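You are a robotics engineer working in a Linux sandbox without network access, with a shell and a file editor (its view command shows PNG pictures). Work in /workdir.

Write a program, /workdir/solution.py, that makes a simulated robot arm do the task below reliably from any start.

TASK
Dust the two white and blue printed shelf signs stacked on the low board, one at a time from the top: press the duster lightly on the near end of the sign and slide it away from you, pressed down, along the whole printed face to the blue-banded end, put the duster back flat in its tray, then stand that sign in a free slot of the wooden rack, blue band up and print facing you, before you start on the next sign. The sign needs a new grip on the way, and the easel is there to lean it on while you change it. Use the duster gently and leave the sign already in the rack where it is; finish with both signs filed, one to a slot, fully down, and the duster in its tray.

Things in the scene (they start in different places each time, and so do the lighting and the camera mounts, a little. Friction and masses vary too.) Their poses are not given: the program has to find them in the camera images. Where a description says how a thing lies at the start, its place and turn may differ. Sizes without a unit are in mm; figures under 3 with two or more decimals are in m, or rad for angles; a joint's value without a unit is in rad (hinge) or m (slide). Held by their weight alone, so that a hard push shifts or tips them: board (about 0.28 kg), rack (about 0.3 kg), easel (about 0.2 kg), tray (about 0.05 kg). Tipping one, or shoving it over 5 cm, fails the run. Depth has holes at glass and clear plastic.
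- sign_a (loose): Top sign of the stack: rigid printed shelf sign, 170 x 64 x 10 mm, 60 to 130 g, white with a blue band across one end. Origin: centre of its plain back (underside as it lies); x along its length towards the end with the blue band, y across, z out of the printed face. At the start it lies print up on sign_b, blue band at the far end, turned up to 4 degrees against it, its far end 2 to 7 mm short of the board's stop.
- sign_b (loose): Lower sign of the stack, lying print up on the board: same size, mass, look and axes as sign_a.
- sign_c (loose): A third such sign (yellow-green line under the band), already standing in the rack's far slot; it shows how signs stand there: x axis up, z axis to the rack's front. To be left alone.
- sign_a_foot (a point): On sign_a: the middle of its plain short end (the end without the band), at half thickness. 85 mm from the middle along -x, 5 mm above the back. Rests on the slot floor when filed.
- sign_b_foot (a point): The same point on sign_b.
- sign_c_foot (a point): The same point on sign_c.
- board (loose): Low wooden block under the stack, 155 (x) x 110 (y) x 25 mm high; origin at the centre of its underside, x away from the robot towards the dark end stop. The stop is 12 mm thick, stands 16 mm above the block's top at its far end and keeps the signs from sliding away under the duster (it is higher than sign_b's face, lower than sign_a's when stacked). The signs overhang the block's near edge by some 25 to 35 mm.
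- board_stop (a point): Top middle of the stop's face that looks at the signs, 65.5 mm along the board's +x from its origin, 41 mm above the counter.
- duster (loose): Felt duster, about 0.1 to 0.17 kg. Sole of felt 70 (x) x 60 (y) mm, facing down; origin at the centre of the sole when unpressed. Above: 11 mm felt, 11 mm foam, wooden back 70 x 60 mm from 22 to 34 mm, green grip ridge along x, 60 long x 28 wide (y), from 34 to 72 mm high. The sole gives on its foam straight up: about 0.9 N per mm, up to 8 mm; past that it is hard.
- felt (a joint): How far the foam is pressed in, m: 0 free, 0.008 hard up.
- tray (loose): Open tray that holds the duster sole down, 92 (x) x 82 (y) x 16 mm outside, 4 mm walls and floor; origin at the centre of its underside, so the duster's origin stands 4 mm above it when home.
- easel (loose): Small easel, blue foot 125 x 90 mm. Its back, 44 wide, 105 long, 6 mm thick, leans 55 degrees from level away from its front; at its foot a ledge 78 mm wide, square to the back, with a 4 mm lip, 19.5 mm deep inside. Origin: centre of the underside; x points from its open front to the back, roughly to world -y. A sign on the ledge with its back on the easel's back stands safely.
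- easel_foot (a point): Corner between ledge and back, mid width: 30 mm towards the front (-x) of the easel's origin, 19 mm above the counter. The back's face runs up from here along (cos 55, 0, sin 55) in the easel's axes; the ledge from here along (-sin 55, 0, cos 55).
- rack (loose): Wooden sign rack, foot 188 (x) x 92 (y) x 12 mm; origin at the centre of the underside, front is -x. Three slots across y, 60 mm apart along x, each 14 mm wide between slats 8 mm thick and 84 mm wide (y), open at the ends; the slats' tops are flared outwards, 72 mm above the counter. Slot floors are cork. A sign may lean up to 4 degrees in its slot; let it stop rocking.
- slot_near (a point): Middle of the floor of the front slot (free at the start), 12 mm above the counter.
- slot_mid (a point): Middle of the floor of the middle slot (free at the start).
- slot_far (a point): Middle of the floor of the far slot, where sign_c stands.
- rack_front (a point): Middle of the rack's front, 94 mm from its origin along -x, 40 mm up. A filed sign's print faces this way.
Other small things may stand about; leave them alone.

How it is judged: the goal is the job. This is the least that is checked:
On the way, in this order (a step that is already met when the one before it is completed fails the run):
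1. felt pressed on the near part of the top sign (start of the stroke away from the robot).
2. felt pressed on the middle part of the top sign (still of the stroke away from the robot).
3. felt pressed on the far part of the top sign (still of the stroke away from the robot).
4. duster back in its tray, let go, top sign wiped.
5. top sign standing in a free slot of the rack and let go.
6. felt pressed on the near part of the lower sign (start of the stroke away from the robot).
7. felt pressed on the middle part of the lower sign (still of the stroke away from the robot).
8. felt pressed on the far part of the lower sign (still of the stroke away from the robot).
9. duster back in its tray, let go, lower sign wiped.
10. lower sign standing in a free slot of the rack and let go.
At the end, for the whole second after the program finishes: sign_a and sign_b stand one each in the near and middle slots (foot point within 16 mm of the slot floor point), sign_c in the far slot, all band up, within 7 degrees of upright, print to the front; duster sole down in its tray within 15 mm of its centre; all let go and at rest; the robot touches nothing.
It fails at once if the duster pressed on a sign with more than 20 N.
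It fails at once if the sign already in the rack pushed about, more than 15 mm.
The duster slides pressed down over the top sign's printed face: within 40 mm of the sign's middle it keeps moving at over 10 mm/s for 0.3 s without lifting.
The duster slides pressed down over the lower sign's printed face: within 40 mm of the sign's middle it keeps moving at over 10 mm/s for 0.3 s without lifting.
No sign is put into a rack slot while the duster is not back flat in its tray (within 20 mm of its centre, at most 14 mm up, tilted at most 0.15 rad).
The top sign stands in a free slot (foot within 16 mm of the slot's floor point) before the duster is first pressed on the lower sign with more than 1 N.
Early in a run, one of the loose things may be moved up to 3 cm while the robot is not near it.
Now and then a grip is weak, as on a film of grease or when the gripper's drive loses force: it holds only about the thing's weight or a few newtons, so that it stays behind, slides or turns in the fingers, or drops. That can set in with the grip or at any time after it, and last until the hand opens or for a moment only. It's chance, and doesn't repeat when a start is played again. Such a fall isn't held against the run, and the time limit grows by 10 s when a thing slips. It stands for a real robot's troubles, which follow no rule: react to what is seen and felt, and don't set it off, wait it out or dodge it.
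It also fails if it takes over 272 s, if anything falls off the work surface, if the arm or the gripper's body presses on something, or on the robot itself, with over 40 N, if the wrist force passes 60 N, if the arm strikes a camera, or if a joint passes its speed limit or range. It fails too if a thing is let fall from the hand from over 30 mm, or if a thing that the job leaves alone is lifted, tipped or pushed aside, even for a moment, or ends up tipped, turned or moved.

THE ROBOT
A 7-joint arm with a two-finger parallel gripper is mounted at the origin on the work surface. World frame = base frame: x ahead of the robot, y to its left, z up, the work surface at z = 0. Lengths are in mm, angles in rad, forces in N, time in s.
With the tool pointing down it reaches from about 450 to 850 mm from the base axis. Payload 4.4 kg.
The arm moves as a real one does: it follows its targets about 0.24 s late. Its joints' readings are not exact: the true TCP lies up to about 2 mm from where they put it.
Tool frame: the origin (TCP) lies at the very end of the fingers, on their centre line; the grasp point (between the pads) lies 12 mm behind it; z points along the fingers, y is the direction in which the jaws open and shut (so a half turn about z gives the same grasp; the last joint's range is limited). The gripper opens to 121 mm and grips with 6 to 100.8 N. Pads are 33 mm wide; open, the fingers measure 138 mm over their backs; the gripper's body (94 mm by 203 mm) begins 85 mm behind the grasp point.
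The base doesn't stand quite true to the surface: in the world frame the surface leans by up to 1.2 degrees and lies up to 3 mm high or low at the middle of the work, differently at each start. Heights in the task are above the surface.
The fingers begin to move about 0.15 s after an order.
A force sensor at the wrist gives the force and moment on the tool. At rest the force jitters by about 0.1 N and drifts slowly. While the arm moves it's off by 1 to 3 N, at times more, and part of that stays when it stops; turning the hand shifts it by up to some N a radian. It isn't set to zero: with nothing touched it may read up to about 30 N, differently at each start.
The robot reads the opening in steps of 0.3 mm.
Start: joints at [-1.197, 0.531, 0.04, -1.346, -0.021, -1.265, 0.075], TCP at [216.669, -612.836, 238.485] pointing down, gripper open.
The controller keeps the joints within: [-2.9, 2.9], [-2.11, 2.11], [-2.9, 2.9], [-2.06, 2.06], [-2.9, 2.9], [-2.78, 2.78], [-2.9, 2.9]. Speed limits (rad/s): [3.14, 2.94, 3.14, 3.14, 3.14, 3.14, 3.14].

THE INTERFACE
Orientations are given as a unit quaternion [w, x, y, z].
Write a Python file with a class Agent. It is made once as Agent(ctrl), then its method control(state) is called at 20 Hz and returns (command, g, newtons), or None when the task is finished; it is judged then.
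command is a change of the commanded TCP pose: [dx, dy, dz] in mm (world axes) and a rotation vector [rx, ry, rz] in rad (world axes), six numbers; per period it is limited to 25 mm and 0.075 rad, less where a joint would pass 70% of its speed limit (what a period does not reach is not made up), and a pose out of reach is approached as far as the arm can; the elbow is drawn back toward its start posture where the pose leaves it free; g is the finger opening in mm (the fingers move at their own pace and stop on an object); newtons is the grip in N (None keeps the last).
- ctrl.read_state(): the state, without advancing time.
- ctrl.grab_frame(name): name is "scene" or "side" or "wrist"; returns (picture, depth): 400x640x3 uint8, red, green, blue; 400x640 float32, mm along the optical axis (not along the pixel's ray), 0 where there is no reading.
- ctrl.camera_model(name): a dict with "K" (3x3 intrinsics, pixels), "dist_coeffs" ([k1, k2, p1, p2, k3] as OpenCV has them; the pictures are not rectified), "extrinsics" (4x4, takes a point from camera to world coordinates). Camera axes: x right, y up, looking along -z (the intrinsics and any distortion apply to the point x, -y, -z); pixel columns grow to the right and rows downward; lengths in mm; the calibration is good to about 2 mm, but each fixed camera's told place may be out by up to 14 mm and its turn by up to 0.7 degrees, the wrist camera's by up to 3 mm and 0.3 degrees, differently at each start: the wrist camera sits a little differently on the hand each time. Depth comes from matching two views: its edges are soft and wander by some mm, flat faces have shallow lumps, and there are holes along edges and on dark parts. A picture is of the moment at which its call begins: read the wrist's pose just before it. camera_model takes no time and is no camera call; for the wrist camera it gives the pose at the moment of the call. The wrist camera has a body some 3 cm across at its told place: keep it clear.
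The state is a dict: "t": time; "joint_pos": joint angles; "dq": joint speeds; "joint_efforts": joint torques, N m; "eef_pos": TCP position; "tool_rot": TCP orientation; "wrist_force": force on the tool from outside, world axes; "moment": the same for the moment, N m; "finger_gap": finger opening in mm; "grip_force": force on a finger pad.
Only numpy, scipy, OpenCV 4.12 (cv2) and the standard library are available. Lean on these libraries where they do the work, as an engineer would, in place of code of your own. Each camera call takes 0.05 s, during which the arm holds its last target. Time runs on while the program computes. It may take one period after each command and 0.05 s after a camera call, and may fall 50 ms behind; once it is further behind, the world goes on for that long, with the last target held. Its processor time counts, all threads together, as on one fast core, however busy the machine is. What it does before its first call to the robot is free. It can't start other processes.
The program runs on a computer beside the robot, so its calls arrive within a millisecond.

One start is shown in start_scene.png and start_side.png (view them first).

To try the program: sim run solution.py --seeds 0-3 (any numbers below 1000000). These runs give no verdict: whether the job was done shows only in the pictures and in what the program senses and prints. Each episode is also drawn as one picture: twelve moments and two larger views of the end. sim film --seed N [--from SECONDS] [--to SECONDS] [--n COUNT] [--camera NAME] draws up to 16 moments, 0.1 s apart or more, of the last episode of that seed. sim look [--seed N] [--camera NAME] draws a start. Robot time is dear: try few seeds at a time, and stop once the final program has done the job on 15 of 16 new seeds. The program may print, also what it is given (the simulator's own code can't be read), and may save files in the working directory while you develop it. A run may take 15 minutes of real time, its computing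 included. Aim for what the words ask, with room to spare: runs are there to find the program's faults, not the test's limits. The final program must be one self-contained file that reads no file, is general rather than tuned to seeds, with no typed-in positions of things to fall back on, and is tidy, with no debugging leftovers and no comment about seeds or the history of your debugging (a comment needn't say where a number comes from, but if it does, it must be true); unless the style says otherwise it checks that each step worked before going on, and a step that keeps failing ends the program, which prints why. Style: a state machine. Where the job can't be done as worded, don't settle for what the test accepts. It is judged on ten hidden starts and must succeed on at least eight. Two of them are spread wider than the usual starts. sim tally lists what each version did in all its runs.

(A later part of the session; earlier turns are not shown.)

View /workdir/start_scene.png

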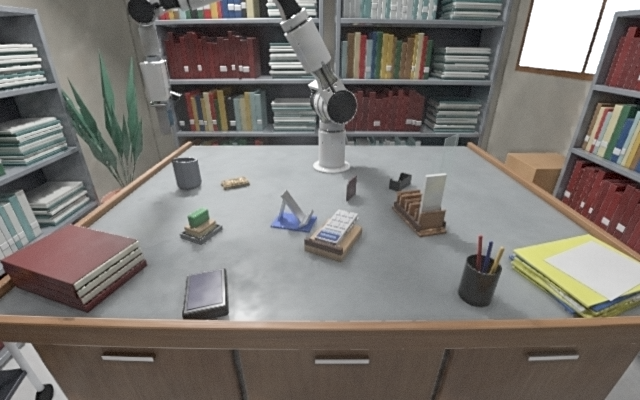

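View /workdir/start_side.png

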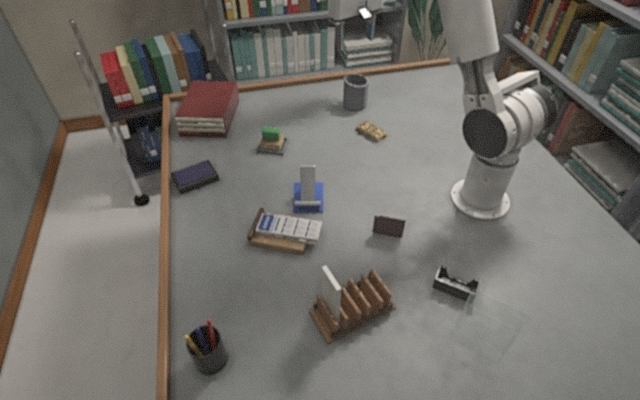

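```bash
cd /workdir; cat > solution.py <<'E'
"""Dust two stacked shelf signs and file them in the rack, changing grip on the easel.

Agent is a state machine. For each sign the usual sequence is

    take_duster -> wipe -> stow_duster -> take_sign (by its sides) -> lean_sign
                -> take_sign (by its banded end) -> file_sign -> check_filed

Every state looks before it acts and checks what it did. Lengths are in mm, angles in rad,
forces in N; poses are 4x4 matrices.
"""
from collections import Counter, namedtuple
from itertools import product

import cv2
import numpy as np
from numpy.linalg import inv, norm
from scipy import ndimage
from scipy.optimize import least_squares, minimize
from scipy.spatial import cKDTree
from scipy.spatial.transform import Rotation

PERIOD = 0.05
FULL_GAP = 121.0
GRIP_FORCE = 40.0
WIPE_FORCE = 4.0
FOAM_RATE = 0.9          # N per mm
BUMP_FORCE = 18.0
MAX_FAULTS = 4           # per state and sign
MAX_VISITS = 10          # per state and sign
SLOTS = {"mid": 0.0, "near": -60.0, "far": 60.0}     # along the rack's x axis


class Fault(Exception):
    """A step did not work."""


class Dropped(Fault):
    """The held thing has left the fingers."""


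# ---------------------------------------------------------------- geometry

X, Y, Z = np.eye(3)


def pose(rotation, position):
    T = np.eye(4)
    T[:3, :3], T[:3, 3] = rotation, position
    return T


def shift(x=0.0, y=0.0, z=0.0):
    return pose(np.eye(3), (x, y, z))


def turn(rotvec):
    return pose(cv2.Rodrigues(np.asarray(rotvec, float))[0], 0.0)


def apply(T, points):
    return np.asarray(points) @ T[:3, :3].T + T[:3, 3]


def rotvec_between(a, b):
    return Rotation.from_matrix(b[:3, :3] @ a[:3, :3].T).as_rotvec()


def separation(a, b):
    return norm(a[:3, 3] - b[:3, 3])


def bearing(v):
    return np.arctan2(v[1], v[0])


def swing(a, b):
    """Rotation vector of the least turn that takes unit vector a to unit vector b."""
    axis = np.cross(a, b)
    return axis * np.arctan2(norm(axis), a @ b) / max(norm(axis), 1e-12)


def lattice(x, y, z, step=5.0):
    """Points filling a block; each of x, y, z is one value or a (low, high) range."""
    axes = [np.linspace(np.min(r), np.max(r), int(np.ceil(np.ptp(r) / step)) + 1) for r in (x, y, z)]
    return np.stack(np.meshgrid(*axes), -1).reshape(-1, 3)


def outline(half_x, half_y, z):
    return np.vstack([lattice((-half_x, half_x), s * half_y, z) for s in (-1, 1)]
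                     + [lattice(s * half_x, (-half_y, half_y), z) for s in (-1, 1)])


def thin(points, count):
    """At most `count` of the points."""
    if len(points) <= count:
        return points
    return points[np.random.default_rng(0).choice(len(points), count, replace=False)]


def box_distance(points, box):
    """Signed distance to a box given as its three (low, high) ranges."""
    low, high = np.transpose(box)
    excess = np.maximum(low - points, points - high)
    return norm(np.maximum(excess, 0), axis=-1) + np.minimum(excess.max(-1), 0)


def corners(box):
    return np.array(list(product(*box)), float)


def fit_plane(points):
    """Centre and unit normal."""
    return points.mean(0), np.linalg.eigh(np.cov(points.T))[1][:, 0]


DOWN = turn(np.pi * X)
HALF_TURN = turn(np.pi * Z)

# ---------------------------------------------------------------- shapes, each in its own frame

SIGN = ((-85, 85), (-32, 32), (0, 10))
RIDGE = ((-30, 30), (-14, 14), (34, 72))
DUSTER_BODY = ((-35, 35), (-30, 30), (0, 34))
DUSTER = ((-35, 35), (-30, 30), (0, 72))
STOP_X = 65.5
EASEL_FOOT = shift(-30, 0, 19) @ turn(-np.radians(55) * Y)     # x up the back, z out of it
SIGN_ON_EASEL = EASEL_FOOT @ shift(85)
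DUSTER_IN_TRAY = shift(z=4)
OTHER_FACE = shift(z=10) @ DOWN

# Surfaces seen from above, with a margin of bare table round them.
SURFACES = {
    "board": np.vstack([lattice((-76, 62), (40, 54), 25), lattice((-76, 62), (-54, -40), 25),
                        lattice((67, 76), (-54, 54), 41, 3), outline(125, 68, 0)[::2]]),
    "easel": np.vstack([apply(EASEL_FOOT, lattice((3, 104), (-21, 21), 0)),
                        apply(EASEL_FOOT, lattice(0, (-38, 38), (4, 16))),
                        outline(61, 44, 8), outline(70, 53, 0)[::2]]),
    "rack": np.vstack([lattice(x + side, (-41, 41), 71, 2) for x in SLOTS.values() for side in (-13.5, 13.5)]
                      + [lattice(x, (-44, 44), 12) for x in (-30, 30)]
                      + [lattice(SLOTS["far"], (-30, 30), 182, 3)]),
    "tray": np.vstack([outline(44, 39, 15), outline(34, 29, 4), outline(53, 48, 0)]),
}


def sign_in_slot(slot):
    return shift(SLOTS[slot] + 5, 0, 12 + 85) @ turn(-np.pi / 2 * Y)


def hand_boxes(gap):
    """Fingers, gripper body, camera and wrist in the tool frame."""
    half = gap / 2
    return [((-16.5, 16.5), (half, half + 9), (-97, 0)), ((-16.5, 16.5), (-half - 9, -half), (-97, 0)),
            ((-47, 47), (-102, 102), (-205, -97)), ((45, 92), (-32, 10), (-232, -190)),
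            ((-55, 55), (-55, 55), (-440, -205))]


def hand_distance(tool, gap, points):
    local = apply(inv(tool), points)
    return np.min([box_distance(local, box) for box in hand_boxes(gap)], axis=0)


# ---------------------------------------------------------------- kinematics

JOINT_AXES = np.array([Z, Y, Z, -Y, Z, -Y, Z])
LINKS = np.array([286.99 * Z, 82.68 * Y, 520.97 * Z, -70.32 * Y, 400.08 * Z, -50.44 * Y, 375.81 * Z])
JOINT_RANGE = np.array([2.9, 2.11, 2.9, 2.06, 2.9, 2.78, 2.9])
JOINT_MARGIN = np.array([0.2, 0.1, 0.2, 0.06, 0.3, 0.2, 0.3])


def to_polar(tool):
    """Radius, azimuth, height, twist against the azimuth, and tilt from straight down (two numbers)."""
    tilt = swing(-Z, tool[:3, 2])
    azimuth = bearing(tool[:, 3])
    twist = bearing((turn(-azimuth * Z) @ turn(-tilt) @ tool)[:, 0])
    return np.array([norm(tool[:2, 3]), azimuth, tool[2, 3], twist, tilt[0], tilt[1]])


def from_polar(polar):
    radius, azimuth, height, twist, tilt_x, tilt_y = polar
    return (shift(radius * np.cos(azimuth), radius * np.sin(azimuth), height)
            @ turn((tilt_x, tilt_y, 0)) @ turn((azimuth + twist) * Z) @ DOWN)


def forward(joints):
    """Tool pose and Jacobian."""
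    R, p, axes, origins = np.eye(3), np.zeros(3), [], []
    for axis, link, angle in zip(JOINT_AXES, LINKS, joints):
        axes.append(R @ axis)
        origins.append(p)
        R = R @ cv2.Rodrigues(axis * angle)[0]
        p = p + R @ link
    return pose(R, p) @ HALF_TURN, np.hstack([np.cross(axes, p - np.array(origins)), axes]).T


def solve_joints(tool):
    """Joint angles for a tool pose with the elbow up, or None."""
    _, azimuth, _, twist, _, _ = to_polar(tool)
    joints = np.array([azimuth, 0.5, 0.0, -1.4, 0.0, -1.25, -twist])
    free = [0, 1, 3, 4, 5, 6]
    for _ in range(20):
        T, jacobian = forward(joints)
        error = np.r_[tool[:3, 3] - T[:3, 3], rotvec_between(T, tool)]
        if norm(error[:3]) < 0.5 and norm(error[3:]) < 0.005:
            return joints
        step = np.linalg.lstsq(jacobian[:, free], error, rcond=None)[0]
        joints[free] += step * min(1.0, 0.4 / np.abs(step).max())
    return None


def reachable(tool, caution=1.0):
    """Within the joint ranges, and with neither the elbow nor the wrist nearly straight."""
    joints = solve_joints(tool)
    return (joints is not None and np.all(np.abs(joints) < JOINT_RANGE - caution * JOINT_MARGIN)
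            and max(joints[3], joints[5]) < -0.2 - 0.2 * caution)


# ---------------------------------------------------------------- grips

# tool: the tool's pose in the thing's frame; box: the gripped part; face: the outward normal of
# the side of that box which the wrist camera sees; hull: a box round the whole thing.
Grip = namedtuple("Grip", "tool width opening box face hull")


def side_grips():
    """Grips across a sign's width with the fingertips short of its underside, best first."""
    pad = lattice((-16.5, 16.5), 0, (-30, 0), 1.0)
    options = product(np.radians([0, 10, 20, 30, 40, 50, -15]), (0, 15, -15, 30, -30, 45, -45, 60), (0, 1))
    for tilt, along, flip in sorted(options, key=lambda o: abs(o[0]) + abs(o[1]) / 30 + 0.3 * o[2]):
        tool = shift(z=1.8 + 16.5 * abs(np.sin(tilt))) @ turn(tilt * Y) @ turn(flip * np.pi * Z) @ DOWN
        touching = apply(tool, pad)
        middle = touching[touching[:, 2] < 10, 0].mean()
        yield Grip(shift(along - middle) @ tool, 64, 80, SIGN, Z, SIGN)


def end_grips():
    """Grips across a sign's thickness at its +x end, best first."""
    for tilt, side in product(np.radians([0, 15, -15, 30, -30, 45, -45]), (1, -1)):
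        tool = shift(65, 0, 5) @ turn(tilt * Z) @ turn(-np.pi / 2 * Y) @ turn(side * np.pi / 2 * Z) @ shift(z=18)
        yield Grip(tool, 10, 36, SIGN, X, SIGN)


def duster_grips():
    """Grips on the duster's ridge, across it or by its ends, best first."""
    for tilt, quarter in product(np.radians([0, 15, -15, 30, -30, 45, -45, 55, -55]), (0, 2, 1, 3)):
        depth = (17 - 16.5 * abs(np.sin(tilt))) / np.cos(tilt)
        tool = shift(z=54) @ turn(quarter * np.pi / 2 * Z) @ turn(tilt * Y) @ DOWN @ shift(z=depth)
        width = 60 if quarter % 2 else 28
        yield Grip(tool, width, width + 24, RIDGE, Z, DUSTER)


# ---------------------------------------------------------------- perception

class WristCamera:
    ROWS = 252       # the hand fills the picture below this row

    def __init__(self, ctrl):
        self.ctrl = ctrl
        model = ctrl.camera_model("wrist")
        self.K, self.distortion = np.array(model["K"]), np.array(model["dist_coeffs"])
        pixels = np.stack(np.meshgrid(np.arange(640.0), np.arange(float(self.ROWS))), -1)
        rays = cv2.undistortPoints(pixels.reshape(-1, 1, 2), self.K, self.distortion).reshape(pixels.shape)
        self.rays = np.dstack([rays, np.ones(rays.shape[:2])])
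        self.correction = np.zeros(3)        # of the camera's told place, in tool axes

    def take(self):
        tool = tool_pose(self.ctrl.read_state())
        eye = shift(*tool[:3, :3] @ self.correction) @ self.ctrl.camera_model("wrist")["extrinsics"] @ DOWN
        picture, depth = self.ctrl.grab_frame("wrist")
        return View(self, tool, eye, picture[:self.ROWS], depth[:self.ROWS])

    def centre_on_fingers(self):
        """Correct the camera's sideways place: the open pads lie evenly about the tool's centre line."""
        view = self.take()
        local = apply(inv(view.tool), view.points[view.depth > 0])
        pads = [local[box_distance(local, ((-5, 10), (y - 7, y + 7), (-45, -15))) < 0, 1]
                for y in (-FULL_GAP / 2, FULL_GAP / 2)]
        if min(map(len, pads)) < 30:
            raise Fault("the wrist camera does not see the finger pads")
        self.correction[1] -= np.mean([np.median(pad) for pad in pads])


class View:
    """One wrist picture as coloured world points."""

    def __init__(self, camera, tool, eye, picture, depth):
        self.camera, self.tool, self.eye = camera, tool, eye
        smooth = cv2.medianBlur(depth, 3)
        self.depth = np.where(depth > 0, depth, smooth)
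        self.points = apply(eye, camera.rays * self.depth[..., None])
        steepness = np.hypot(*np.gradient(smooth)) * camera.K[0, 0] / np.maximum(smooth, 1)
        self.solid = (self.depth > 0) & (steepness < 3.7)        # not smeared across an edge
        self.scene = self.solid & ((self.points - tool[:3, 3]) @ tool[:3, 2] > 10)
        red, green, blue = np.moveaxis(cv2.blur(picture, (3, 3)).astype(np.float32) + 4, -1, 0)
        self.blueness = (blue - red) / (blue + red)
        self.green = (green > 1.2 * red) & (green > 1.15 * blue)

    def find_table(self):
        """Fit the work surface; sets its frame and every point's height above it."""
        points = self.points[::3, ::3][self.scene[::3, ::3]]
        points = points[np.abs(points[:, 2]) < 25]
        design = np.c_[points[:, :2], np.ones(len(points))]
        inliers = np.ones(len(points), bool)
        for limit in (10, 6, 4, 3, 2, 2):
            if inliers.sum() < 300:
                raise Fault("the work surface is not in view")
            a, b, c = plane = np.linalg.lstsq(design[inliers], points[inliers, 2], rcond=None)[0]
            inliers = np.abs(design @ plane - points[:, 2]) < limit
        normal = np.array([-a, -b, 1]) / norm([a, b, 1])
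        self.table = shift(z=c) @ turn(swing(Z, normal))
        self.height = (self.points - c * Z) @ normal

    def raised_points(self):
        return self.points[self.scene & (self.height > 5)]

    def can_see(self, points):
        """Which world points lie in the picture with nothing in front of them."""
        local = apply(inv(self.eye), points)
        pixels = cv2.projectPoints(local, np.zeros(3), np.zeros(3), self.camera.K, self.camera.distortion)[0]
        depth = ndimage.map_coordinates(self.depth, pixels[:, 0, ::-1].T, order=0)
        return depth > local[:, 2] - 12


def planar(x, y, yaw):
    return shift(x, y) @ turn(yaw * Z)


def search_table(points, models):
    """Rough planar pose of each model among points given in the table's frame."""
    cell = 5.0
    points = points[(points[:, 2] > -5) & (points[:, 2] < 200) & (norm(points[:, :2], axis=1) < 950)]
    origin = points.min(0) - 4 * cell
    cells = np.rint((points - origin) / cell).astype(int)
    empty = np.ones(cells.max(0) + 5, bool)
    empty[tuple(cells.T)] = False
    miss = np.minimum(ndimage.distance_transform_edt(empty), 4).astype(np.float32) ** 2
    raised = ndimage.binary_dilation(~empty[:, :, int((12 - origin[2]) / cell):].all(2), iterations=2)
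    places = np.pad(2 * np.argwhere(raised[::2, ::2]), ((0, 0), (0, 1)))
    found = {}
    for name, model in models.items():
        sample, trials = thin(model, 120), []
        for yaw in np.radians(np.arange(-180, 180, 10)):
            offsets = np.rint((apply(turn(yaw * Z), sample) - origin[2] * Z) / cell).astype(int)
            index = np.ravel_multi_index(tuple((places[:, None] + offsets).T), miss.shape, mode="clip")
            cost = miss.take(index).mean(0)
            trials.append((cost.min(), *(places[cost.argmin(), :2] * cell + origin[:2]), yaw))
        found[name] = planar(*min(trials)[1:])
    return found


def locate_fixture(view, name, guess):
    """Pose of a thing standing on the table within some 4 cm of a guess."""
    model = SURFACES[name]
    flat = inv(view.table) @ guess
    start = view.table @ planar(flat[0, 3], flat[1, 3], bearing(flat[:, 0]))
    points = apply(inv(start), view.points[view.scene])
    tree = cKDTree(points[norm(points[:, :2], axis=1) < 190], balanced_tree=False)

    def miss(samples, cap):
        return np.minimum(tree.query(samples, distance_upper_bound=cap)[0], cap)

    offsets, trials = lattice((-42, 42), (-42, 42), 0, 6.0), []
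    for yaw in np.linspace(-0.3, 0.3, 5):
        cost = miss(offsets[:, None] + apply(turn(yaw * Z), thin(model, 90)), 8).mean(1)
        trials.append((cost.min(), *offsets[cost.argmin(), :2], yaw))
    best = np.array(min(trials)[1:])
    for cap in (8, 4):
        seen = model[view.can_see(apply(start @ planar(*best), model))]
        if len(seen) < 0.4 * len(model):
            raise Fault(f"the {name} is hidden")
        best = minimize(lambda p: np.mean(miss(apply(planar(*p), seen), cap) ** 2), best, method="Nelder-Mead",
                        options={"initial_simplex": best + np.vstack([np.zeros(3), np.diag([3, 3, 0.05])]),
                                 "xatol": 0.05, "fatol": 0.005, "maxfev": 120}).x
    if np.mean(miss(apply(planar(*best), seen), 4) < 3.5) < 0.7:
        raise Fault(f"the {name} is not where it was expected")
    return start @ planar(*best)


def blobs(mask, least):
    """The connected parts of a mask that have at least so many pixels."""
    count, labels, stats, _ = cv2.connectedComponentsWithStats(mask.astype(np.uint8), connectivity=4)
    return [labels == i for i in range(1, count) if stats[i, cv2.CC_STAT_AREA] >= least]


def find_duster(view):
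    """The duster's pose, however it lies, or None."""
    raised = view.raised_points()
    for blob in blobs(view.scene & view.green & (view.height > 3), 150):
        green = view.points[blob]
        centre = green.mean(0)
        if not 18 < np.percentile(norm(green - centre, axis=1), 95) < 45:
            continue
        ridge = thin(green, 250)
        around = thin(raised[norm(raised - centre, axis=1) < 70], 350)

        def misfit(step, start):
            back = inv(start @ shift(*step[:3]) @ turn(step[3:] / 50))
            local = apply(back, around)
            whole = np.minimum(box_distance(local, RIDGE), box_distance(local, DUSTER_BODY))
            return np.r_[box_distance(apply(back, ridge), RIDGE), np.minimum(whole, 5)]

        yaw = np.radians(cv2.minAreaRect(green[:, :2].astype(np.float32))[2])
        fits = []
        for lying, quarter in product((0 * X, np.pi / 2 * X, np.pi / 2 * Y), range(4)):
            start = shift(*centre - 14 * Z) @ turn((yaw + quarter * np.pi / 2) * Z) @ turn(lying) @ shift(z=-53)
            fit = least_squares(misfit, np.zeros(6), args=(start,), loss="soft_l1", x_scale=5.0, max_nfev=12)
            fits.append((fit.cost, fit.fun, start @ shift(*fit.x[:3]) @ turn(fit.x[3:] / 50)))
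        _, errors, duster = min(fits, key=lambda fit: fit[0])
        if np.mean(np.abs(errors) < 2.5) > 0.6:
            return duster
    return None


def flat_patches(view, mask):
    """Yield the connected flat parts of a mask, as arrays of flat pixel indices."""
    points, index = view.points.reshape(-1, 3), np.flatnonzero(mask)
    candidates = points[index]
    untried = ndimage.binary_erosion(mask, iterations=4)
    for seed in thin(np.flatnonzero(untried), 150):
        if not untried.flat[seed]:
            continue
        patch = index[norm(candidates - points[seed], axis=1) < 12]
        for _ in range(4):
            untried.flat[patch] = False
            if len(patch) < 30:
                break
            centre, normal = fit_plane(points[patch])
            level = np.zeros(mask.shape, np.uint8)
            level.flat[index] = np.abs((candidates - centre) @ normal) < 2.2
            level = cv2.morphologyEx(cv2.medianBlur(level, 3), cv2.MORPH_OPEN, np.ones((5, 5), np.uint8))
            labels = cv2.connectedComponents(level, connectivity=4)[1].ravel()
            patch = index[(labels[index] == labels[seed]) & (labels[index] > 0)]
        if len(patch) > 500:
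            yield patch


Sign = namedtuple("Sign", "pose printed")


def find_signs(view):
    """Yield the signs in view; z is out of the visible face, x towards the band if that shows."""
    mask = view.scene & (view.height > 5) & (view.blueness > -0.11) & ~view.green
    for patch in flat_patches(view, mask):
        points = view.points.reshape(-1, 3)[patch]
        centre, normal = fit_plane(points)
        face = shift(*centre) @ turn(swing(Z, normal * np.sign(normal @ (view.eye[:3, 3] - centre))))
        middle, size, angle = cv2.minAreaRect(apply(inv(face), points)[:, :2].astype(np.float32))
        face = face @ planar(*middle, np.radians(angle + 90 * (size[0] < size[1])))
        if face[2, 0] < 0:
            face = face @ HALF_TURN
        width, length = sorted(size)
        standing = face[2, 0] > 0.7        # its foot may be hidden
        if not (55 < width < 73 and (85 if standing else 155) < length < 182):
            continue
        if standing:
            face = face @ shift(length / 2 - 84.5)
        along, blueness = apply(inv(face), points)[:, 0], view.blueness.ravel()[patch]
        blue = blueness > np.percentile(blueness, 25) + 0.08
        upper, lower = (blue[end].sum() / max(end.sum(), 100) for end in (along > 50, along < -50))
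        printed = abs(upper - lower) > 0.25 and max(upper, lower) > 0.45
        yield Sign(face @ (HALF_TURN if printed and lower > upper else np.eye(4)) @ shift(z=-10), printed)


def measure_hold(view, grip, held):
    """The held thing's pose in the tool frame, given its last known one.

    Between flat pads it can only slide and turn in the tool's x-z plane, so the profile of the
    face that the camera sees, and the place where that face ends, fix it.
    """
    normal = held[:3, :3] @ grip.face
    along = np.cross(normal, Y)
    box = apply(held, corners(grip.box))
    face = pose(np.c_[along, -Y, normal], normal * (box @ normal).max())
    end = (box @ along).max()
    points = apply(inv(view.tool @ face), view.points[view.solid])
    points = points[(np.abs(points[:, 1]) < min(8, grip.width / 2 - 2)) & (norm(points, axis=1) < end + 45)]
    trials = []
    for angle in np.radians(np.arange(-50, 51, 2)):
        counts, edges = np.histogram(apply(turn(-angle * Y), points)[:, 2], np.arange(-38, 26))
        counts = np.convolve(counts, np.ones(2), "valid")
        trials.append((counts.max(), angle, edges[counts.argmax() + 1]))
    _, angle, offset = max(trials)
    moved = turn(angle * Y) @ shift(z=offset)
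    for _ in range(2):
        local = apply(inv(moved), points)
        x, _, z = local[np.abs(local[:, 2]) < 1.5].T
        if len(x) < 60 or np.ptp(x) < 12:
            raise Fault("the held thing is not seen between the fingers")
        slope, offset = np.polyfit(x, z, 1)
        moved = moved @ shift(z=offset) @ turn(-np.arctan(slope) * Y)
    return face @ moved @ shift(np.percentile(x, 99.5) + 1.5 - end) @ inv(face) @ held


def slot_is_filled(view, rack, slot):
    """Whether a sign's top end shows over the slot, at the height of a sign that is fully down."""
    points = apply(inv(rack @ shift(SLOTS[slot])), view.points[view.scene])
    top = points[box_distance(points, ((-22, 22), (-55, 55), (172, 260))) < 0]
    if len(top) < 100:
        return False
    left, right = np.percentile(top[:, 1], (2, 98))
    return abs(np.percentile(top[:, 2], 75) - 182) < 4 and right - left > 48 and abs(left + right) / 2 < 12


# ---------------------------------------------------------------- motion

def tool_pose(state):
    return pose(Rotation.from_quat(np.roll(state["tool_rot"], -1)).as_matrix(), state["eef_pos"])


class Arm:
    """Motion primitives. Each is a generator that yields one pose change per control period."""

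    def __init__(self, state):
        self.state = state
        self.target = tool_pose(state)
        self.gap = FULL_GAP
        self.held_width = None

    @property
    def tool(self):
        return tool_pose(self.state)

    @property
    def force(self):
        return np.array(self.state["wrist_force"])

    def step(self, target):
        change = np.r_[target[:3, 3] - self.target[:3, 3], rotvec_between(self.target, target)]
        self.target = target
        yield change
        if self.held_width and self.state["finger_gap"] < self.held_width - 6:
            raise Dropped("it slipped out of the fingers")

    def pause(self, seconds):
        """Hold still; returns the mean wrist force."""
        forces = []
        for _ in range(round(seconds / PERIOD)):
            yield from self.step(self.target)
            forces.append(self.force)
        return np.mean(forces, axis=0)

    def follow(self, path, seconds, limit=BUMP_FORCE):
        """Ease along path(0..1); back off if the hand meets something."""
        steps = max(int(np.ceil(seconds / PERIOD)), 3)
        rest, trail, bumps = self.force, [self.target], 0
        for u in np.arange(1, steps + 1) / steps:
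            trail.append(path(u * u * (3 - 2 * u)))
            yield from self.step(trail[-1])
            bumps = bumps + 1 if norm(self.force - rest) > limit else 0
            if bumps == 2:
                for target in trail[-3:-16:-2]:
                    yield from self.step(target)
                raise Fault("the hand met something on its way")

    def glide(self, goal, speed=110.0, limit=BUMP_FORCE):
        """Move in a straight line."""
        start = self.target
        move, spin = goal[:3, 3] - start[:3, 3], rotvec_between(start, goal)
        yield from self.follow(lambda u: pose((turn(u * spin) @ start)[:3, :3], start[:3, 3] + u * move),
                               max(norm(move) / speed, norm(spin) / 0.6), limit)

    def rise(self, height, speed=110.0):
        yield from self.glide(shift(z=height) @ self.target, speed)

    def sweep(self, start, goal):
        """Move round the base between two polar poses, at a pace that the joints can keep."""
        def path(u):
            return from_polar(start + u * (goal - start))

        distance = separation(path(0), path(1))
        seconds = max(distance / 260, np.sqrt(distance / 300), norm(goal[3:] - start[3:]) / 0.8,
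                      norm(rotvec_between(path(0), path(1))) / 0.8)
        joints = [solve_joints(path(u)) for u in np.linspace(0, 1, 5)]
        if all(q is not None for q in joints):
            seconds = max(seconds, 4 * np.abs(np.diff(joints, axis=0)).max() / 1.1)
        yield from self.follow(path, seconds)

    def settle(self, tolerance=0.6):
        """Wait for the arm to arrive, making up any part of the move that the controller left out."""
        goal = self.target
        for _ in range(3):
            for _ in range(36):
                yield from self.step(goal)
                if separation(self.tool, goal) < tolerance and norm(rotvec_between(self.tool, goal)) < 0.006 * tolerance:
                    return
            if separation(self.tool, goal) < 1.5 and norm(rotvec_between(self.tool, goal)) < 0.01:
                return
            self.target = self.tool
            yield from self.glide(goal)
        raise Fault("the arm does not reach its target")

    def probe(self, direction, distance, threshold, speed=6.0):
        """Creep on until something resists; returns the tool's pose at that moment, or None."""
        rest = yield from self.pause(0.2)
        felt = []
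        creep = int(distance / (speed * PERIOD))
        for i in range(creep + 6):
            yield from self.step(shift(*direction * speed * PERIOD * (i < creep)) @ self.target)
            resistance = (rest - self.force) @ direction
            felt = felt + [self.tool] if resistance > threshold else []
            if len(felt) == 2 or resistance > 3 * threshold:
                overrun = (self.target[:3, 3] - felt[0][:3, 3]) @ direction
                yield from self.step(shift(*-overrun * direction) @ self.target)
                return felt[0]
        return None

    def set_fingers(self, gap):
        """Move the fingers and wait until they have stopped."""
        self.gap, self.held_width = gap, None
        yield from self.pause(0.25)
        for _ in range(20):
            before = self.state["finger_gap"]
            yield from self.pause(0.15)
            if abs(self.state["finger_gap"] - before) < 0.2:
                return


# ---------------------------------------------------------------- the job

class Agent:
    def __init__(self, ctrl):
        self.arm = Arm(ctrl.read_state())
        self.camera = WristCamera(ctrl)
        self.table = None
        self.places = {}                     # last known poses of the fixtures, the duster and the current sign
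        self.clutter = np.empty((0, 3))
        self.filled = ["far"]
        self.wiped = False
        self.grip = None
        self.held = None                     # the held thing's pose in the tool frame
        self.faults, self.visits = Counter(), Counter()
        self.machine = self.run()

    def control(self, state):
        self.arm.state = state
        change = next(self.machine, None)
        return None if change is None else (change, self.arm.gap, GRIP_FORCE)

    def run(self):
        """Each state is a generator that drives the arm and returns the next state."""
        state = self.survey
        while state:
            name = state.__name__
            self.visits[name] += 1
            if self.visits[name] > MAX_VISITS:
                print(f"Giving up: {name} keeps coming round without progress.")
                return
            try:
                state = yield from state()
            except Fault as fault:
                print(f"{self.arm.state['t']:.1f} s, {name}: {fault}")
                self.faults[name] += 1
                if self.faults[name] > MAX_FAULTS:
                    print(f"Giving up: {name} keeps failing ({fault}).")
                    return
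                state = self.state_after(fault, state)

    def state_after(self, fault, state):
        if isinstance(fault, Dropped):
            return self.recover_drop
        again = self.faults[state.__name__] % 2 == 1
        if self.grip is None or (again and state not in (self.take_duster, self.take_sign)):
            return state
        return {self.wipe: self.stow_duster, self.file_sign: self.lean_sign}.get(state, self.put_down)

    # ---- states

    def survey(self):
        """Look over the work area and find everything roughly."""
        self.camera.centre_on_fingers()
        clouds, dusters = [], []
        for tool in self.survey_poses():
            view = yield from self.look_from(tool)
            clouds.append(apply(inv(view.table), view.points[view.scene]))
            duster = find_duster(view)
            if duster is not None and duster[2, 2] > 0.95:
                dusters.append((separation(duster, view.eye), duster, view.table))
        if not dusters:
            raise Fault("the duster is not in sight")
        _, duster, self.table = min(dusters, key=lambda seen: seen[0])
        if duster[:2, 0] @ duster[:2, 3] < 0:
            duster = duster @ HALF_TURN
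        points = np.vstack(clouds)
        stack = np.vstack([SURFACES["board"], lattice((-100, 55), (-28, 28), 45, 8)])
        found = search_table(points, {"board": stack, "easel": SURFACES["easel"], "rack": SURFACES["rack"]})
        self.places = {name: self.table @ place for name, place in found.items()}
        self.places.update(duster=duster, tray=duster @ inv(DUSTER_IN_TRAY), sign=self.stack_place())
        points = apply(self.table, thin(points[(points[:, 2] > 10) & (norm(points[:, :2], axis=1) > 220)], 8000))
        for name, surface in SURFACES.items():
            bounds = np.c_[surface.min(0), surface.max(0) + 70 * Z]
            points = points[box_distance(apply(inv(self.places[name]), points), bounds) > 25]
        self.clutter = points
        return self.touch_table

    def touch_table(self):
        """Touch a bare spot with the fingertips, to correct the heights that the camera gives."""
        spot = self.free_spot(self.places["tray"][:3, 3], 75)
        self.arm.gap = 20
        view = yield from self.look_at(spot, height=90)
        x, y, _ = apply(inv(view.table), spot)
        tool = view.table @ planar(x, y, bearing(spot)) @ DOWN
        if hand_distance(tool, self.arm.gap, view.raised_points()).min(initial=np.inf) < 10:
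            self.clutter = np.vstack([self.clutter, spot])
            raise Fault("the spot to be touched is not bare")
        yield from self.arm.glide(tool @ shift(z=-8))
        yield from self.arm.settle()
        touch = yield from self.arm.probe(tool[:3, 2], 16, 2.5)
        yield from self.arm.rise(60)
        error = np.inf if touch is None else (inv(tool) @ touch)[2, 3]
        if abs(error) > 6:
            raise Fault("the table was not felt where it is seen")
        self.camera.correction[2] += error
        return self.take_duster

    def take_duster(self):
        view, duster = yield from self.seek("duster", find_duster)
        self.places["duster"] = duster
        goals = [self.places["tray"] @ DUSTER_IN_TRAY]
        stroke = [self.places["sign"] @ shift(x, 0, 10) for x in (-55, 55)]
        ways = [duster, duster @ HALF_TURN]
        plan = (self.plan_grip(view, "duster", ways, duster_grips(), goals + stroke)
                or self.plan_grip(view, "duster", ways, duster_grips(), goals))
        yield from self.grasp("duster", plan)
        yield from self.arm.rise(35)
        return self.stow_duster if self.wiped or duster[2, 2] < 0.7 else self.wipe

    def wipe(self):
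        """Press the felt on the near end of the top sign and slide it to the banded end."""
        board = self.places["board"]
        view = yield from self.look_at(self.stack_place()[:3, 3], bearing(board[:, 0]), ahead=45, height=135)
        self.places["board"] = board = locate_fixture(view, "board", board)
        signs = [sign.pose for sign in find_signs(view) if separation(sign.pose, self.stack_place()) < 50]
        if not signs:
            raise Fault("no sign is seen on the board")
        sign = signs[0] if signs[0][:3, 0] @ board[:3, 0] > 0 else signs[0] @ HALF_TURN
        self.places["sign"] = sign
        last = 55.0
        if (inv(board) @ sign)[2, 3] < 30:       # the stop stands proud of the lower sign
            last = min(last, apply(inv(sign) @ board, lattice(STOP_X, (-32, 32), 41))[:, 0].min() - 35 - 2)
        first, face, up = -56.0, sign @ shift(z=10), sign[:3, 2]

        yield from self.travel(self.tool_for(face @ shift(first, 0, 30)))
        yield from self.arm.glide(self.tool_for(face @ shift(first, 0, 4)), 60)
        yield from self.arm.settle()
        rest = yield from self.arm.pause(0.3)
        held, level, loads = self.held, 4.0, []
        pressing, sliding = 36, 56
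        for u in np.clip(np.arange(-pressing, sliding + 7) / sliding, 0, 1):
            load = (self.arm.force - rest) @ up
            if load > 2.5 * WIPE_FORCE:
                yield from self.arm.rise(30)
                raise Fault("the duster pressed too hard")
            level = max(level + (0.03 if u else 0.09) * (load - WIPE_FORCE) / FOAM_RATE, -12)
            along = first + (last - first) * u * u * (3 - 2 * u)
            yield from self.arm.step(self.tool_for(face @ shift(along, 0, level)))
            if u:
                loads.append(load)
        yield from self.arm.rise(35)
        yield from self.arm.settle(3)
        self.held = measure_hold(self.camera.take(), self.grip, held)
        if separation(held, self.held) > 8 or ndimage.uniform_filter1d(loads, 6).min() < 0.4 * WIPE_FORCE:
            print("The duster slipped or lifted during the stroke; taking a new grip to wipe again.")
        else:
            self.wiped = True
        return self.stow_duster

    def stow_duster(self):
        tray = self.places["tray"]
        heading = bearing(self.tool_for(tray)[:, 0])
        view = yield from self.look_at(tray[:3, 3], heading, ahead=25, height=120)
        self.places["tray"] = tray = locate_fixture(view, "tray", tray)
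        home = tray @ DUSTER_IN_TRAY
        yield from self.travel(self.tool_for(home @ shift(z=35)))
        yield from self.check_hold()
        yield from self.arm.glide(self.tool_for(home @ shift(z=20)))
        yield from self.arm.glide(self.tool_for(home @ shift(z=2)), 40)
        yield from self.arm.settle(1.5)
        yield from self.arm.probe(-tray[:3, 2], 6, 1.5, speed=10)
        yield from self.release("duster", 50)
        duster = find_duster((yield from self.look_at(home[:3, 3], heading, height=125)))
        if duster is None or separation(duster, home) > 11 or duster[:3, 2] @ tray[:3, 2] < np.cos(0.1):
            print("The duster does not lie flat in its tray; taking it again.")
            return self.take_duster
        return self.take_sign if self.wiped else self.take_duster

    def take_sign(self):
        """Find the current sign and take the grip that brings it a stage nearer to the rack."""
        view, sign = yield from self.seek("sign", self.current_sign)
        self.places["sign"] = place = sign.pose
        seat = self.places["easel"] @ SIGN_ON_EASEL
        if place[2, 2] < 0.75:
            if sign.printed:
                if any(self.stands_in(place, slot) for slot in self.free_slots()):
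                    return self.check_filed
                way, goal, then = place, self.places["rack"] @ sign_in_slot(self.free_slots()[0]), self.file_sign
            else:
                way, goal, then = place @ OTHER_FACE, seat, self.lean_sign
            plan = self.plan_grip(view, "sign", [way], end_grips(), [goal])
            if plan:
                yield from self.grasp("sign", plan)
                in_rack = separation(place, self.places["rack"]) < 140
                yield from self.arm.glide(shift(*place[:3, 0] * (65 if in_rack else 12)) @ self.arm.target, 50)
                yield from self.arm.rise(45)
                return then
        ways = [place] if sign.printed else [place, place @ HALF_TURN]
        plan = (self.plan_grip(view, "sign", ways, side_grips(), [seat])
                or self.plan_grip(view, "sign", [place @ HALF_TURN], side_grips(), [seat]))
        yield from self.grasp("sign", plan)
        yield from self.arm.rise(45, 70)
        return self.lean_sign

    def lean_sign(self):
        """Stand the held sign on the easel's ledge and lay it against the back."""
        easel = self.places["easel"]
        if self.grip.face is Z:
            side = np.sign((easel[:3, 3] - self.arm.target[:3, 3]) @ self.arm.target[:3, 1])
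            view = yield from self.look_at(easel[:3, 3], bearing(self.arm.target[:, 0]), aside=160 * side, height=140)
            self.places["easel"] = easel = locate_fixture(view, "easel", easel)
        seat = easel @ SIGN_ON_EASEL
        yield from self.travel(self.tool_for(seat @ shift(40, 0, 30)))
        yield from self.check_hold()
        if not reachable(self.tool_for(seat), caution=0.1):
            raise Fault("the easel is out of reach with this grip")
        yield from self.arm.glide(self.tool_for(seat @ shift(20, 0, 4)), 60)
        yield from self.arm.glide(self.tool_for(seat @ shift(5, 0, 3.5)), 35)
        yield from self.arm.settle(1.0)
        yield from self.arm.probe(-seat[:3, 0], 8, 1.2)
        yield from self.arm.glide(shift(*0.5 * seat[:3, 0] - 2.5 * seat[:3, 2]) @ self.arm.target, 10)
        yield from self.release("sign", 60)
        return self.take_sign

    def file_sign(self):
        """Lower the hanging sign into a free slot until it rests on the floor."""
        slot = sign_in_slot(self.free_slots()[0])
        above = shift(78)
        beside = self.tool_for(self.places["rack"] @ slot @ above)
        view = yield from self.look_from(shift(*-90 * beside[:2, 0]) @ beside)
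        self.places["rack"] = rack = locate_fixture(view, "rack", self.places["rack"])
        seat = rack @ slot
        yield from self.arm.glide(self.tool_for(seat @ above))
        yield from self.check_hold()
        yield from self.arm.glide(self.tool_for(seat @ shift(65)), 50)
        yield from self.arm.settle()
        try:
            yield from self.arm.glide(self.tool_for(seat @ shift(42)), 18, limit=7)
            yield from self.arm.glide(self.tool_for(seat @ shift(4)), 35, limit=7)
        except Dropped:
            raise
        except Fault:
            yield from self.arm.glide(self.tool_for(seat @ above), 60, limit=np.inf)
            raise
        yield from self.arm.pause(0.3)
        yield from self.arm.probe(-rack[:3, 2], 8, 2.0)
        yield from self.release("sign", 65)
        return self.check_filed

    def check_filed(self):
        rack = self.places["rack"]
        top = apply(self.places["sign"], (85, 0, 5))
        view = yield from self.look_at(top, bearing(self.arm.target[:, 0]), height=40)
        self.places["rack"] = rack = locate_fixture(view, "rack", rack)
        filled = [slot for slot in self.free_slots() if slot_is_filled(view, rack, slot)]
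        if not filled:
            print("The sign is not fully down in a slot; taking it again.")
            return self.take_sign
        self.filled.append(filled[0])
        if not self.free_slots():
            return self.finish
        self.wiped = False
        self.places["sign"] = self.stack_place()
        self.faults.clear()
        self.visits.clear()
        return self.take_duster

    def finish(self):
        yield from self.arm.pause(1.0)
        print("Both signs are dusted and filed, and the duster is in its tray.")

    def recover_drop(self):
        """Draw the empty hand clear and let the lost thing come to rest."""
        name = self.held_name()
        yield from self.release(name, 0)
        yield from self.arm.rise(50)
        yield from self.arm.pause(0.5)
        return self.take_duster if name == "duster" else self.take_sign

    def put_down(self):
        """Lay a badly held thing on a bare part of the table, to take it afresh."""
        name = self.held_name()
        spot = self.free_spot(self.arm.target[:3, 3], 110)
        level = self.table @ planar(*apply(inv(self.table), spot)[:2], bearing(spot))
        tool = min((self.tool_for(level @ way) for way in (np.eye(4), HALF_TURN)), key=lambda T: abs(to_polar(T)[3]))
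        if tool[2, 2] > -0.5:
            raise Fault(f"the {name} cannot be laid down with this grip")
        yield from self.travel(shift(z=90) @ tool)
        yield from self.arm.settle()
        yield from self.arm.probe(-Z, 92, 4.0, speed=15)
        yield from self.release(name, 60)
        return self.take_duster if name == "duster" else self.take_sign

    # ---- what is where

    def free_slots(self):
        return [slot for slot in SLOTS if slot not in self.filled]

    def held_name(self):
        return "duster" if self.grip.hull is DUSTER else "sign"

    def stack_place(self):
        """About where the top sign of what is left of the stack lies."""
        return self.places["board"] @ shift(STOP_X - 4 - 85, 0, 15 + 10 * len(self.free_slots()))

    def stands_in(self, sign, slot):
        offset = inv(self.places["rack"] @ sign_in_slot(slot) @ shift(-85)) @ sign @ shift(-85)
        return norm(offset[1:3, 3]) < 10 and abs(offset[0, 3]) < 5 and min(offset[0, 0], offset[2, 2]) > 0.99

    def current_sign(self, view):
        """The sign being worked on: neither one that is filed nor one still waiting on the board."""
        for sign in find_signs(view):
            on_board = (inv(self.stack_place()) @ sign.pose)[:3, 3]
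            waiting = len(self.free_slots()) > 1 and norm(on_board[:2]) < 45 and on_board[2] < -5
            filed = any(separation(sign.pose, self.places["rack"] @ sign_in_slot(slot)) < 20 for slot in self.filled)
            if not waiting and not filed:
                return sign
        return None

    def obstacles(self, without=()):
        parts = [self.clutter]
        for name, place in self.places.items():
            if name in without:
                continue
            if name in SURFACES:
                parts.append(apply(place, SURFACES[name][SURFACES[name][:, 2] > 0][::2]))
            else:
                parts.append(apply(place, lattice(*(SIGN if name == "sign" else DUSTER), 14)))
            if name == "rack":
                parts += [apply(place @ sign_in_slot(slot), lattice(*SIGN, 14)) for slot in self.filled]
        return np.vstack(parts)

    def free_spot(self, near, room):
        """A bare place on the table within easy reach, as close to `near` as there is room."""
        spots = apply(self.table, lattice((300, 750), (-500, 400), 0, 15))
        spots = spots[np.abs(norm(spots[:, :2], axis=1) - 640) < 90]
        space = cKDTree(self.obstacles()[:, :2]).query(spots[:, :2])[0]
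        return spots[np.argmin(norm(spots - near, axis=1) + 50 * np.maximum(room - space, 0))]

    # ---- looking

    def survey_poses(self):
        side = np.sign(self.arm.target[1, 3]) or 1
        return [from_polar((550, azimuth * side, 310, 0, 0, 0)) for azimuth in (0.55, 0.0, -0.5)]

    def look_from(self, tool):
        yield from self.travel(tool)
        yield from self.arm.settle(3)
        view = self.camera.take()
        if self.grip:
            self.held = measure_hold(view, self.grip, self.held)
            view.scene &= box_distance(apply(inv(view.tool @ self.held), view.points), self.grip.hull) > 8
        view.find_table()
        return view

    def look_at(self, point, heading=None, ahead=0.0, aside=0.0, height=120.0):
        """Look down with the point `ahead` of and `aside` from the camera and `height` below the fingertips."""
        heading = bearing(point) if heading is None else heading
        outward = np.cross(Z, point) / norm(point[:2])
        for yaw, lean in product((heading, bearing(point)), (0, 0.1, -0.1, 0.2, -0.2, 0.3, 0.45, -0.4, 0.6)):
            tool = (shift(*point) @ turn(lean * outward) @ turn(yaw * Z) @ DOWN
                    @ shift(-71 - ahead, 11 - aside, -height))
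            if reachable(tool):
                return (yield from self.look_from(tool))
        raise Fault("no viewpoint is within reach")

    def seek(self, name, detect):
        """Look for a thing where it was last, then all over; returns a close view and the find."""
        def inspect(place):
            if name == "sign" and abs(place[2, 2]) < 0.75:       # steep: seen best from in front
                heading = bearing(place[:, 2]) - np.pi / 2
                aside = -140 if abs(place[2, 2]) < 0.4 else -50
                return self.look_at(place[:3, 3], heading, aside=-aside, height=130)
            return self.look_at(place[:3, 3], height=125)

        view = yield from inspect(self.places[name])
        found = detect(view)
        for tool in self.survey_poses():
            if found is not None:
                break
            found = detect((yield from self.look_from(tool)))
            if found is not None:
                self.places[name] = getattr(found, "pose", found)
                view = yield from inspect(self.places[name])
                found = detect(view)
        if found is None:
            raise Fault(f"the {name} is not in sight")
        return view, found

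    def check_hold(self):
        yield from self.arm.settle(3)
        self.held = measure_hold(self.camera.take(), self.grip, self.held)

    # ---- moving and gripping

    def tool_for(self, place):
        """The tool pose that puts the held thing at a place."""
        return place @ inv(self.held)

    def travel(self, goal):
        """Go to a tool pose, crossing over as low as the things in between allow."""
        points = self.obstacles([self.held_name()] if self.grip else [])
        gap = max(self.arm.gap, self.arm.state["finger_gap"])

        def clearance(polar):
            tool = from_polar(polar)
            near = points[(norm(points[:, :2] - tool[:2, 3], axis=1) < 330) & (points[:, 2] > tool[2, 3] - 170)]
            distance = hand_distance(tool, gap, near[near[:, 2] > tool[2, 3] - 50]).min(initial=25)
            if self.grip:
                distance = box_distance(apply(inv(tool @ self.held), near), self.grip.hull).min(initial=distance)
            return distance

        start, end = to_polar(self.arm.target), to_polar(goal)
        margin = 0.8 * min(clearance(start), clearance(end))
        samples = int(separation(self.arm.target, goal) / 25 + norm(end[3:] - start[3:]) / 0.25) + 3
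        up, over = start.copy(), end.copy()
        for level in np.arange(min(start[2], end[2]), 380, 20):
            up[2], over[2] = max(start[2], level), max(end[2], level)
            if all(clearance(polar) >= margin for polar in np.linspace(up, over, samples)):
                break
        for a, b in ((start, up), (up, over), (over, end)):
            if not np.allclose(a, b):
                yield from self.arm.sweep(a, b)

    def plan_grip(self, view, name, ways, grips, goals):
        """The first grip with reach and room both at the thing and at its goals, or None.

        `ways` are equivalent poses of the thing. Returns the grip and the tool pose that takes it.
        """
        grips = list(grips)
        seen = view.raised_points()
        apart = box_distance(apply(inv(ways[0]), seen), grips[0].hull)
        seen = np.vstack([thin(seen[(apart > 5) & (apart < 40)], 2500), thin(seen[apart >= 40], 1500)])
        others = self.obstacles([name, "easel", "tray", "board", "sign"])
        for grip, way in product(grips, ways):
            tool = way @ grip.tool
            ends = [goal @ grip.tool for goal in goals]
            hand = apply(inv(view.table) @ tool, np.vstack([corners(box) for box in hand_boxes(grip.opening)]))
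            if max(T[2, 2] for T in [tool] + ends) > -0.3 or hand[:, 2].min() < -0.5:
                continue
            if (all(reachable(T) and reachable(T @ shift(z=-60)) for T in [tool] + ends)
                    and np.sum(hand_distance(tool, grip.opening, seen) < 0.5) < 3
                    and all(hand_distance(T, grip.opening, others).min() > 15 for T in ends)):
                return grip, tool
        return None

    def grasp(self, name, plan):
        if plan is None:
            raise Fault(f"no grip on the {name} has reach and room")
        grip, tool = plan
        self.arm.gap = grip.opening
        yield from self.travel(tool @ shift(z=-60))
        yield from self.arm.settle(3)
        yield from self.arm.glide(tool @ shift(z=-12), 80)
        yield from self.arm.glide(tool, 25, limit=10)
        yield from self.arm.settle()
        yield from self.arm.set_fingers(0)
        if abs(self.arm.state["finger_gap"] - grip.width) > 4:
            yield from self.arm.set_fingers(grip.opening)
            yield from self.arm.glide(tool @ shift(z=-60))
            raise Fault(f"the fingers did not close on the {name}")
        self.grip, self.held, self.arm.held_width = grip, inv(grip.tool), grip.width

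    def release(self, name, retreat):
        self.places[name] = self.arm.target @ self.held
        opening = self.grip.width + 18
        self.grip = self.held = None
        yield from self.arm.set_fingers(opening)
        yield from self.arm.glide(self.arm.target @ shift(z=-retreat))
E
cat > dev/tail.py <<'E'

# ======== development harness
import pickle, os, time
np.set_printoptions(precision=1,suppress=True,linewidth=200)
def D(T): return f"{T[:3,3]} rpy{Rotation.from_matrix(T[:3,:3]).as_euler('xyz',degrees=True)}"
_A=Agent; G={}
def P(*a):
    if VERBOSE: print(f"  {G['a'].arm.state['t']:.1f}",*a)
    G['f'].write(f"{G['a'].arm.state['t']:.1f} "+' '.join(map(str,a))+'\n'); G['f'].flush()
_V=View.__init__
def _vi(s,c,tool,eye,pic,d):
    G['n']+=1; pickle.dump((tool,eye,pic,d,dict(G['a'].places),G['a'].grip,G['a'].held),open(f"{G['d']}/v{G['n']}.pkl",'wb')); _V(s,c,tool,eye,pic,d)
View.__init__=_vi
_lf=locate_fixture
def locate_fixture(v,n,g):
    P('v%d'%G['n'],'locating',n) if 0 else 0
    try: r=_lf(v,n,g)
    except Fault: P('v%d'%G['n'],n,'FAILED'); raise
    P('v%d'%G['n'],n,D(r),'moved',(inv(g)@r)[:3,3]); return r
_fd=find_duster
def find_duster(v):
    r=_fd(v); P('v%d'%G['n'],'duster',None if r is None else D(r)); return r
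_fs=find_signs
def find_signs(v):
    r=list(_fs(v)); P('v%d'%G['n'],'signs',[(D(s.pose),bool(s.printed)) for s in r]); return r
_mh=measure_hold
def measure_hold(v,g,h):
    r=_mh(v,g,h); P('v%d'%G['n'],'hold',D(g.tool@r),G['a'].arm.state['finger_gap']); return r
_pr=Arm.probe
def _probe(s,d,dist,*a,**k):
    t0=s.target; r=yield from _pr(s,d,dist,*a,**k); P('probe',None if r is None else round((r[:3,3]-t0[:3,3])@d,1),'of',dist); return r
Arm.probe=_probe
class Agent(_A):
    def __init__(s,c):
        i='%d'%(abs(c.camera_model('scene')['extrinsics'][0][3])*1000); G.update(a=s,n=0,d='/workdir/data/'+i); os.makedirs(G['d'],exist_ok=True); print('id',i)
        G['f']=open(G['d']+'/log','w'); G['s']=open(G['d']+'/st','w'); s.cur=None; s.t0=0; s.inj=0; s.done=False; s.seq=[]
        super().__init__(c); s.plan=INJECT.get(i) or INJECT.get('*')
    def plan_grip(s,*a):
        r=super().plan_grip(*a); P('plan',r and (D(r[0].tool),solve_joints(r[1]))); return r
    def control(s,st):
        r=super().control(st)
        G['s'].write(' '.join('%.2f'%v for v in np.r_[st['t'],st['eef_pos'],s.arm.target[:3,3],st['wrist_force'],st['finger_gap'],st['grip_force'],st['joint_pos']])+f' {s.cur}\n'); G['s'].flush()
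        if r is None: print(' '.join(s.seq)); print('corr',s.camera.correction)
        if r and s.plan and not s.done and s.cur==s.plan[0] and st['t']-s.t0>s.plan[1]: s.done=True; s.inj=8; s.ig=st['finger_gap']+5; print('INJECT',st['t'])
        if r and s.inj: s.inj-=1; r=(r[0],s.ig,r[2])
        return r
def _w(n):
    f=getattr(_A,n)
    def g(s):
        s.cur=n; s.t0=s.arm.state['t']; s.seq.append(f"{n}@{s.t0:.0f}"); P('==',n); return (yield from f(s))
    g.__name__=n; setattr(Agent,n,g)
for n in 'survey touch_table take_duster wipe stow_duster take_sign lean_sign file_sign check_filed finish recover_drop put_down'.split(): _w(n)
E
cat > dev/run.sh <<'E'
#!/bin/bash
cd /workdir; (cat solution.py; echo "VERBOSE=${2:-0}"; echo "INJECT=${3:-dict()}"; cat dev/tail.py) > dev/dbg.py; sim run dev/dbg.py --seeds $1
E
chmod +x dev/run.sh; time dev/run.sh 1 1
```

```text
seed 1: ran (127.58 s, 2.78 s of it while the program computed)
  peaks (forces smoothed over 0.04 s; joint_speed as a share of its limit): {'wrist_N': 13.06, 'joint_speed': 0.45}
  printed:
    id 1338731
      0.0 == survey
      2.0 v2 duster [ 531.6 -441.     2.6] rpy[  0.2   0.8 -14.6]
      3.8 v3 duster [ 537.  -444.7    2.1] rpy[ -0.4   1.2 -14.8]
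      5.4 v4 duster None
      5.4 == touch_table
      12.4 probe 7.7 of 16
      13.0 == take_duster
      14.1 v6 duster [ 533.8 -442.5    4. ] rpy[ -0.4  -1.2 167.1]
      14.1 plan ('[ 0. -0. 37.] rpy[180.   0.   0.]', array([-0.6,  0.8,  0. , -1.4, -0. , -1. , -0.4]))
      17.6 == wipe
      20.4 v7 hold [ 1.7 -0.   0.6] rpy[-0.   0.3 -0. ] 27.993000000000002
      20.4 v7 board [642.6  67.5  -1.9] rpy[0.1 1.1 0.4] moved [ 3.7  4.7 -0.8]
      20.4 v7 signs [('[618.5  65.8  33.9] rpy[-0.   1.1  0.8]', True)]
      28.0 v8 hold [1.5 0.  0.5] rpy[-0.   0.4 -0. ] 27.993000000000002
      28.0 == stow_duster
      31.4 v9 hold [1.4 0.  0.5] rpy[-0.   0.5 -0. ] 27.993000000000002
      31.4 v9 tray [ 536.7 -444.1    0.9] rpy[ -0.1   1.1 -13. ] moved [ 5.8 -1.7  2.4]
      32.6 v10 hold [1.4 0.  0.5] rpy[-0.   0.1 -0. ] 27.993000000000002
      34.4 probe 2.6 of 6
      36.5 v11 duster [ 535.4 -441.1    4. ] rpy[ -0.4   0.9 -12.9]
      36.5 == take_sign
      38.9 v12 signs [('[618.3  64.7  34.1] rpy[0.  1.1 0.7]', True)]
      38.9 plan ('[-3.3  0.   4.7] rpy[180.  10.   0.]', array([ 0.1,  0.8,  0. , -1.4,  0. , -1.1,  0.1]))
      42.5 == lean_sign
      43.7 v13 hold [1.4 0.  0.8] rpy[ 0.  -0.2  0. ] 63.510999999999996
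      43.7 v13 easel [ 577.6 -183.7   -0.7] rpy[ -1.1   0.  -92.3] moved [-3.5 -1.2 -0.1]
      46.4 v14 hold [1.4 0.  0.9] rpy[ 0.  -0.2  0. ] 63.510999999999996
      49.0 probe 4.2 of 8
      50.6 == take_sign
      53.2 v15 signs [('[620.5  68.3  24.3] rpy[0.1 1.  0.7]', True), ('[ 576.6 -202.2   90. ] rpy[ -2.5 -54.8 -90.5]', True)]
      53.2 plan ('[47.  0.  5.] rpy[-90.   0.  90.]', array([-0.6,  0.8,  0. , -1.2,  0.5, -1.5, -0.7]))
      57.2 == file_sign
      59.8 v16 hold [-2.4  2.3  0. ] rpy[ 0.   0.  -0.6] 9.933
      59.8 v16 rack [549.6 263.2  -0.4] rpy[ 0.1  1.2 10.4] moved [ 0.8  0.2 -1.4]
      61.1 v17 hold [-2.4  1.9  0. ] rpy[ 0.   0.  -0.4] 9.933
      65.6 probe 3.0 of 8
      66.9 == check_filed
      67.7 v18 rack [549.7 262.7  -0.1] rpy[ 0.1  1.2 10.7] moved [ 0.  -0.6  0.3]
      67.7 == take_duster
      71.2 v19 duster [ 536.3 -443.     4. ] rpy[-0.   1.1 -9.4]
      71.2 plan ('[ 0. -0. 37.] rpy[180.   0.   0.]', array([-0.6,  0.8,  0. , -1.4, -0. , -1. , -0.5]))
      74.8 == wipe
      77.6 v20 hold [0.6 0.  1.2] rpy[-0.   0.4 -0. ] 28.595
      77.6 v20 board [643.6  67.3  -1.9] rpy[0.1 1.1 0.8] moved [ 1.  -0.2  0.1]
      77.6 v20 signs [('[620.9  67.3  23.8] rpy[0.1 1.1 0.2]', True), ('[620.9  67.3  23.8] rpy[0.1 1.1 0.2]', True)]
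      85.3 v21 hold [ 0.8 -0.   1.1] rpy[-0.   0.5 -0. ] 28.595
      85.3 == stow_duster
      88.6 v22 hold [ 0.7 -0.   1.1] rpy[-0.   0.2 -0. ] 28.595
      88.6 v22 tray [ 536.1 -444.3    1. ] rpy[ -0.1   1.  -13.5] moved [-0.6 -0.3  0. ]
      89.9 v23 hold [ 0.5 -0.   1.1] rpy[-0.   0.4 -0. ] 28.595
      91.6 probe 2.5 of 6
      93.7 v24 duster [ 537.3 -442.2    3.9] rpy[ -0.7   1.1 -16.8]
      93.7 == take_sign
      96.1 v25 signs [('[620.9  66.6  24. ] rpy[0.1 1.1 0.5]', True)]
      96.1 plan ('[-3.3  0.   4.7] rpy[180.  10.   0.]', array([ 0.2,  0.8,  0. , -1.4,  0. , -1.1,  0.1]))
      99.8 == lean_sign
      100.9 v26 hold [0.7 0.  0.9] rpy[ 0.  -0.2  0. ] 63.510999999999996
      100.9 v26 easel [ 577.8 -184.3   -0.7] rpy[ -1.1   0.  -92.7] moved [ 0.6  0.2 -0. ]
      103.7 v27 hold [0.7 0.  0.9] rpy[ 0.  -0.2  0. ] 63.510999999999996
      106.2 probe 4.5 of 8
      107.8 == take_sign
      110.5 v28 signs [('[ 576.5 -202.7   89.8] rpy[ -2.2 -54.7 -91.2]', True)]
      110.5 plan ('[47.  0.  5.] rpy[-90.   0.  90.]', array([-0.6,  0.8,  0. , -1.2,  0.5, -1.5, -0.7]))
      114.5 == file_sign
      117.0 v29 hold [-0.1  2.1  0. ] rpy[ 0.   0.  -0.4] 9.933
      117.0 v29 rack [547.7 262.5  -0.6] rpy[ 0.1  1.2 10.4] moved [-2.1  0.3 -0.5]
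      118.3 v30 hold [-0.  2.  0.] rpy[ 0.   0.  -0.3] 9.933
      123.0 probe 3.2 of 8
      124.3 == check_filed
      125.1 v31 rack [546.7 262.7  -0.4] rpy[ 0.1  1.2 10.4] moved [-0.9  0.3  0.2]
      125.1 == finish
    Both signs are dusted and filed, and the duster is in its tray.
    survey@0 touch_table@5 take_duster@13 wipe@18 stow_duster@28 take_sign@36 lean_sign@43 take_sign@51 file_sign@57 check_filed@67 take_duster@68 wipe@75 stow_duster@85 take_sign@94 lean_sign@100 take_sign@108 file_sign@114 check_filed@124 finish@125
    corr [ 0.   1.6 -0.3]
seed 1 drawn, picture: /workdir/pics/film_3_1.png
1 run

real	1m34.865s
user	0m0.038s
sys	0m0.015s
```

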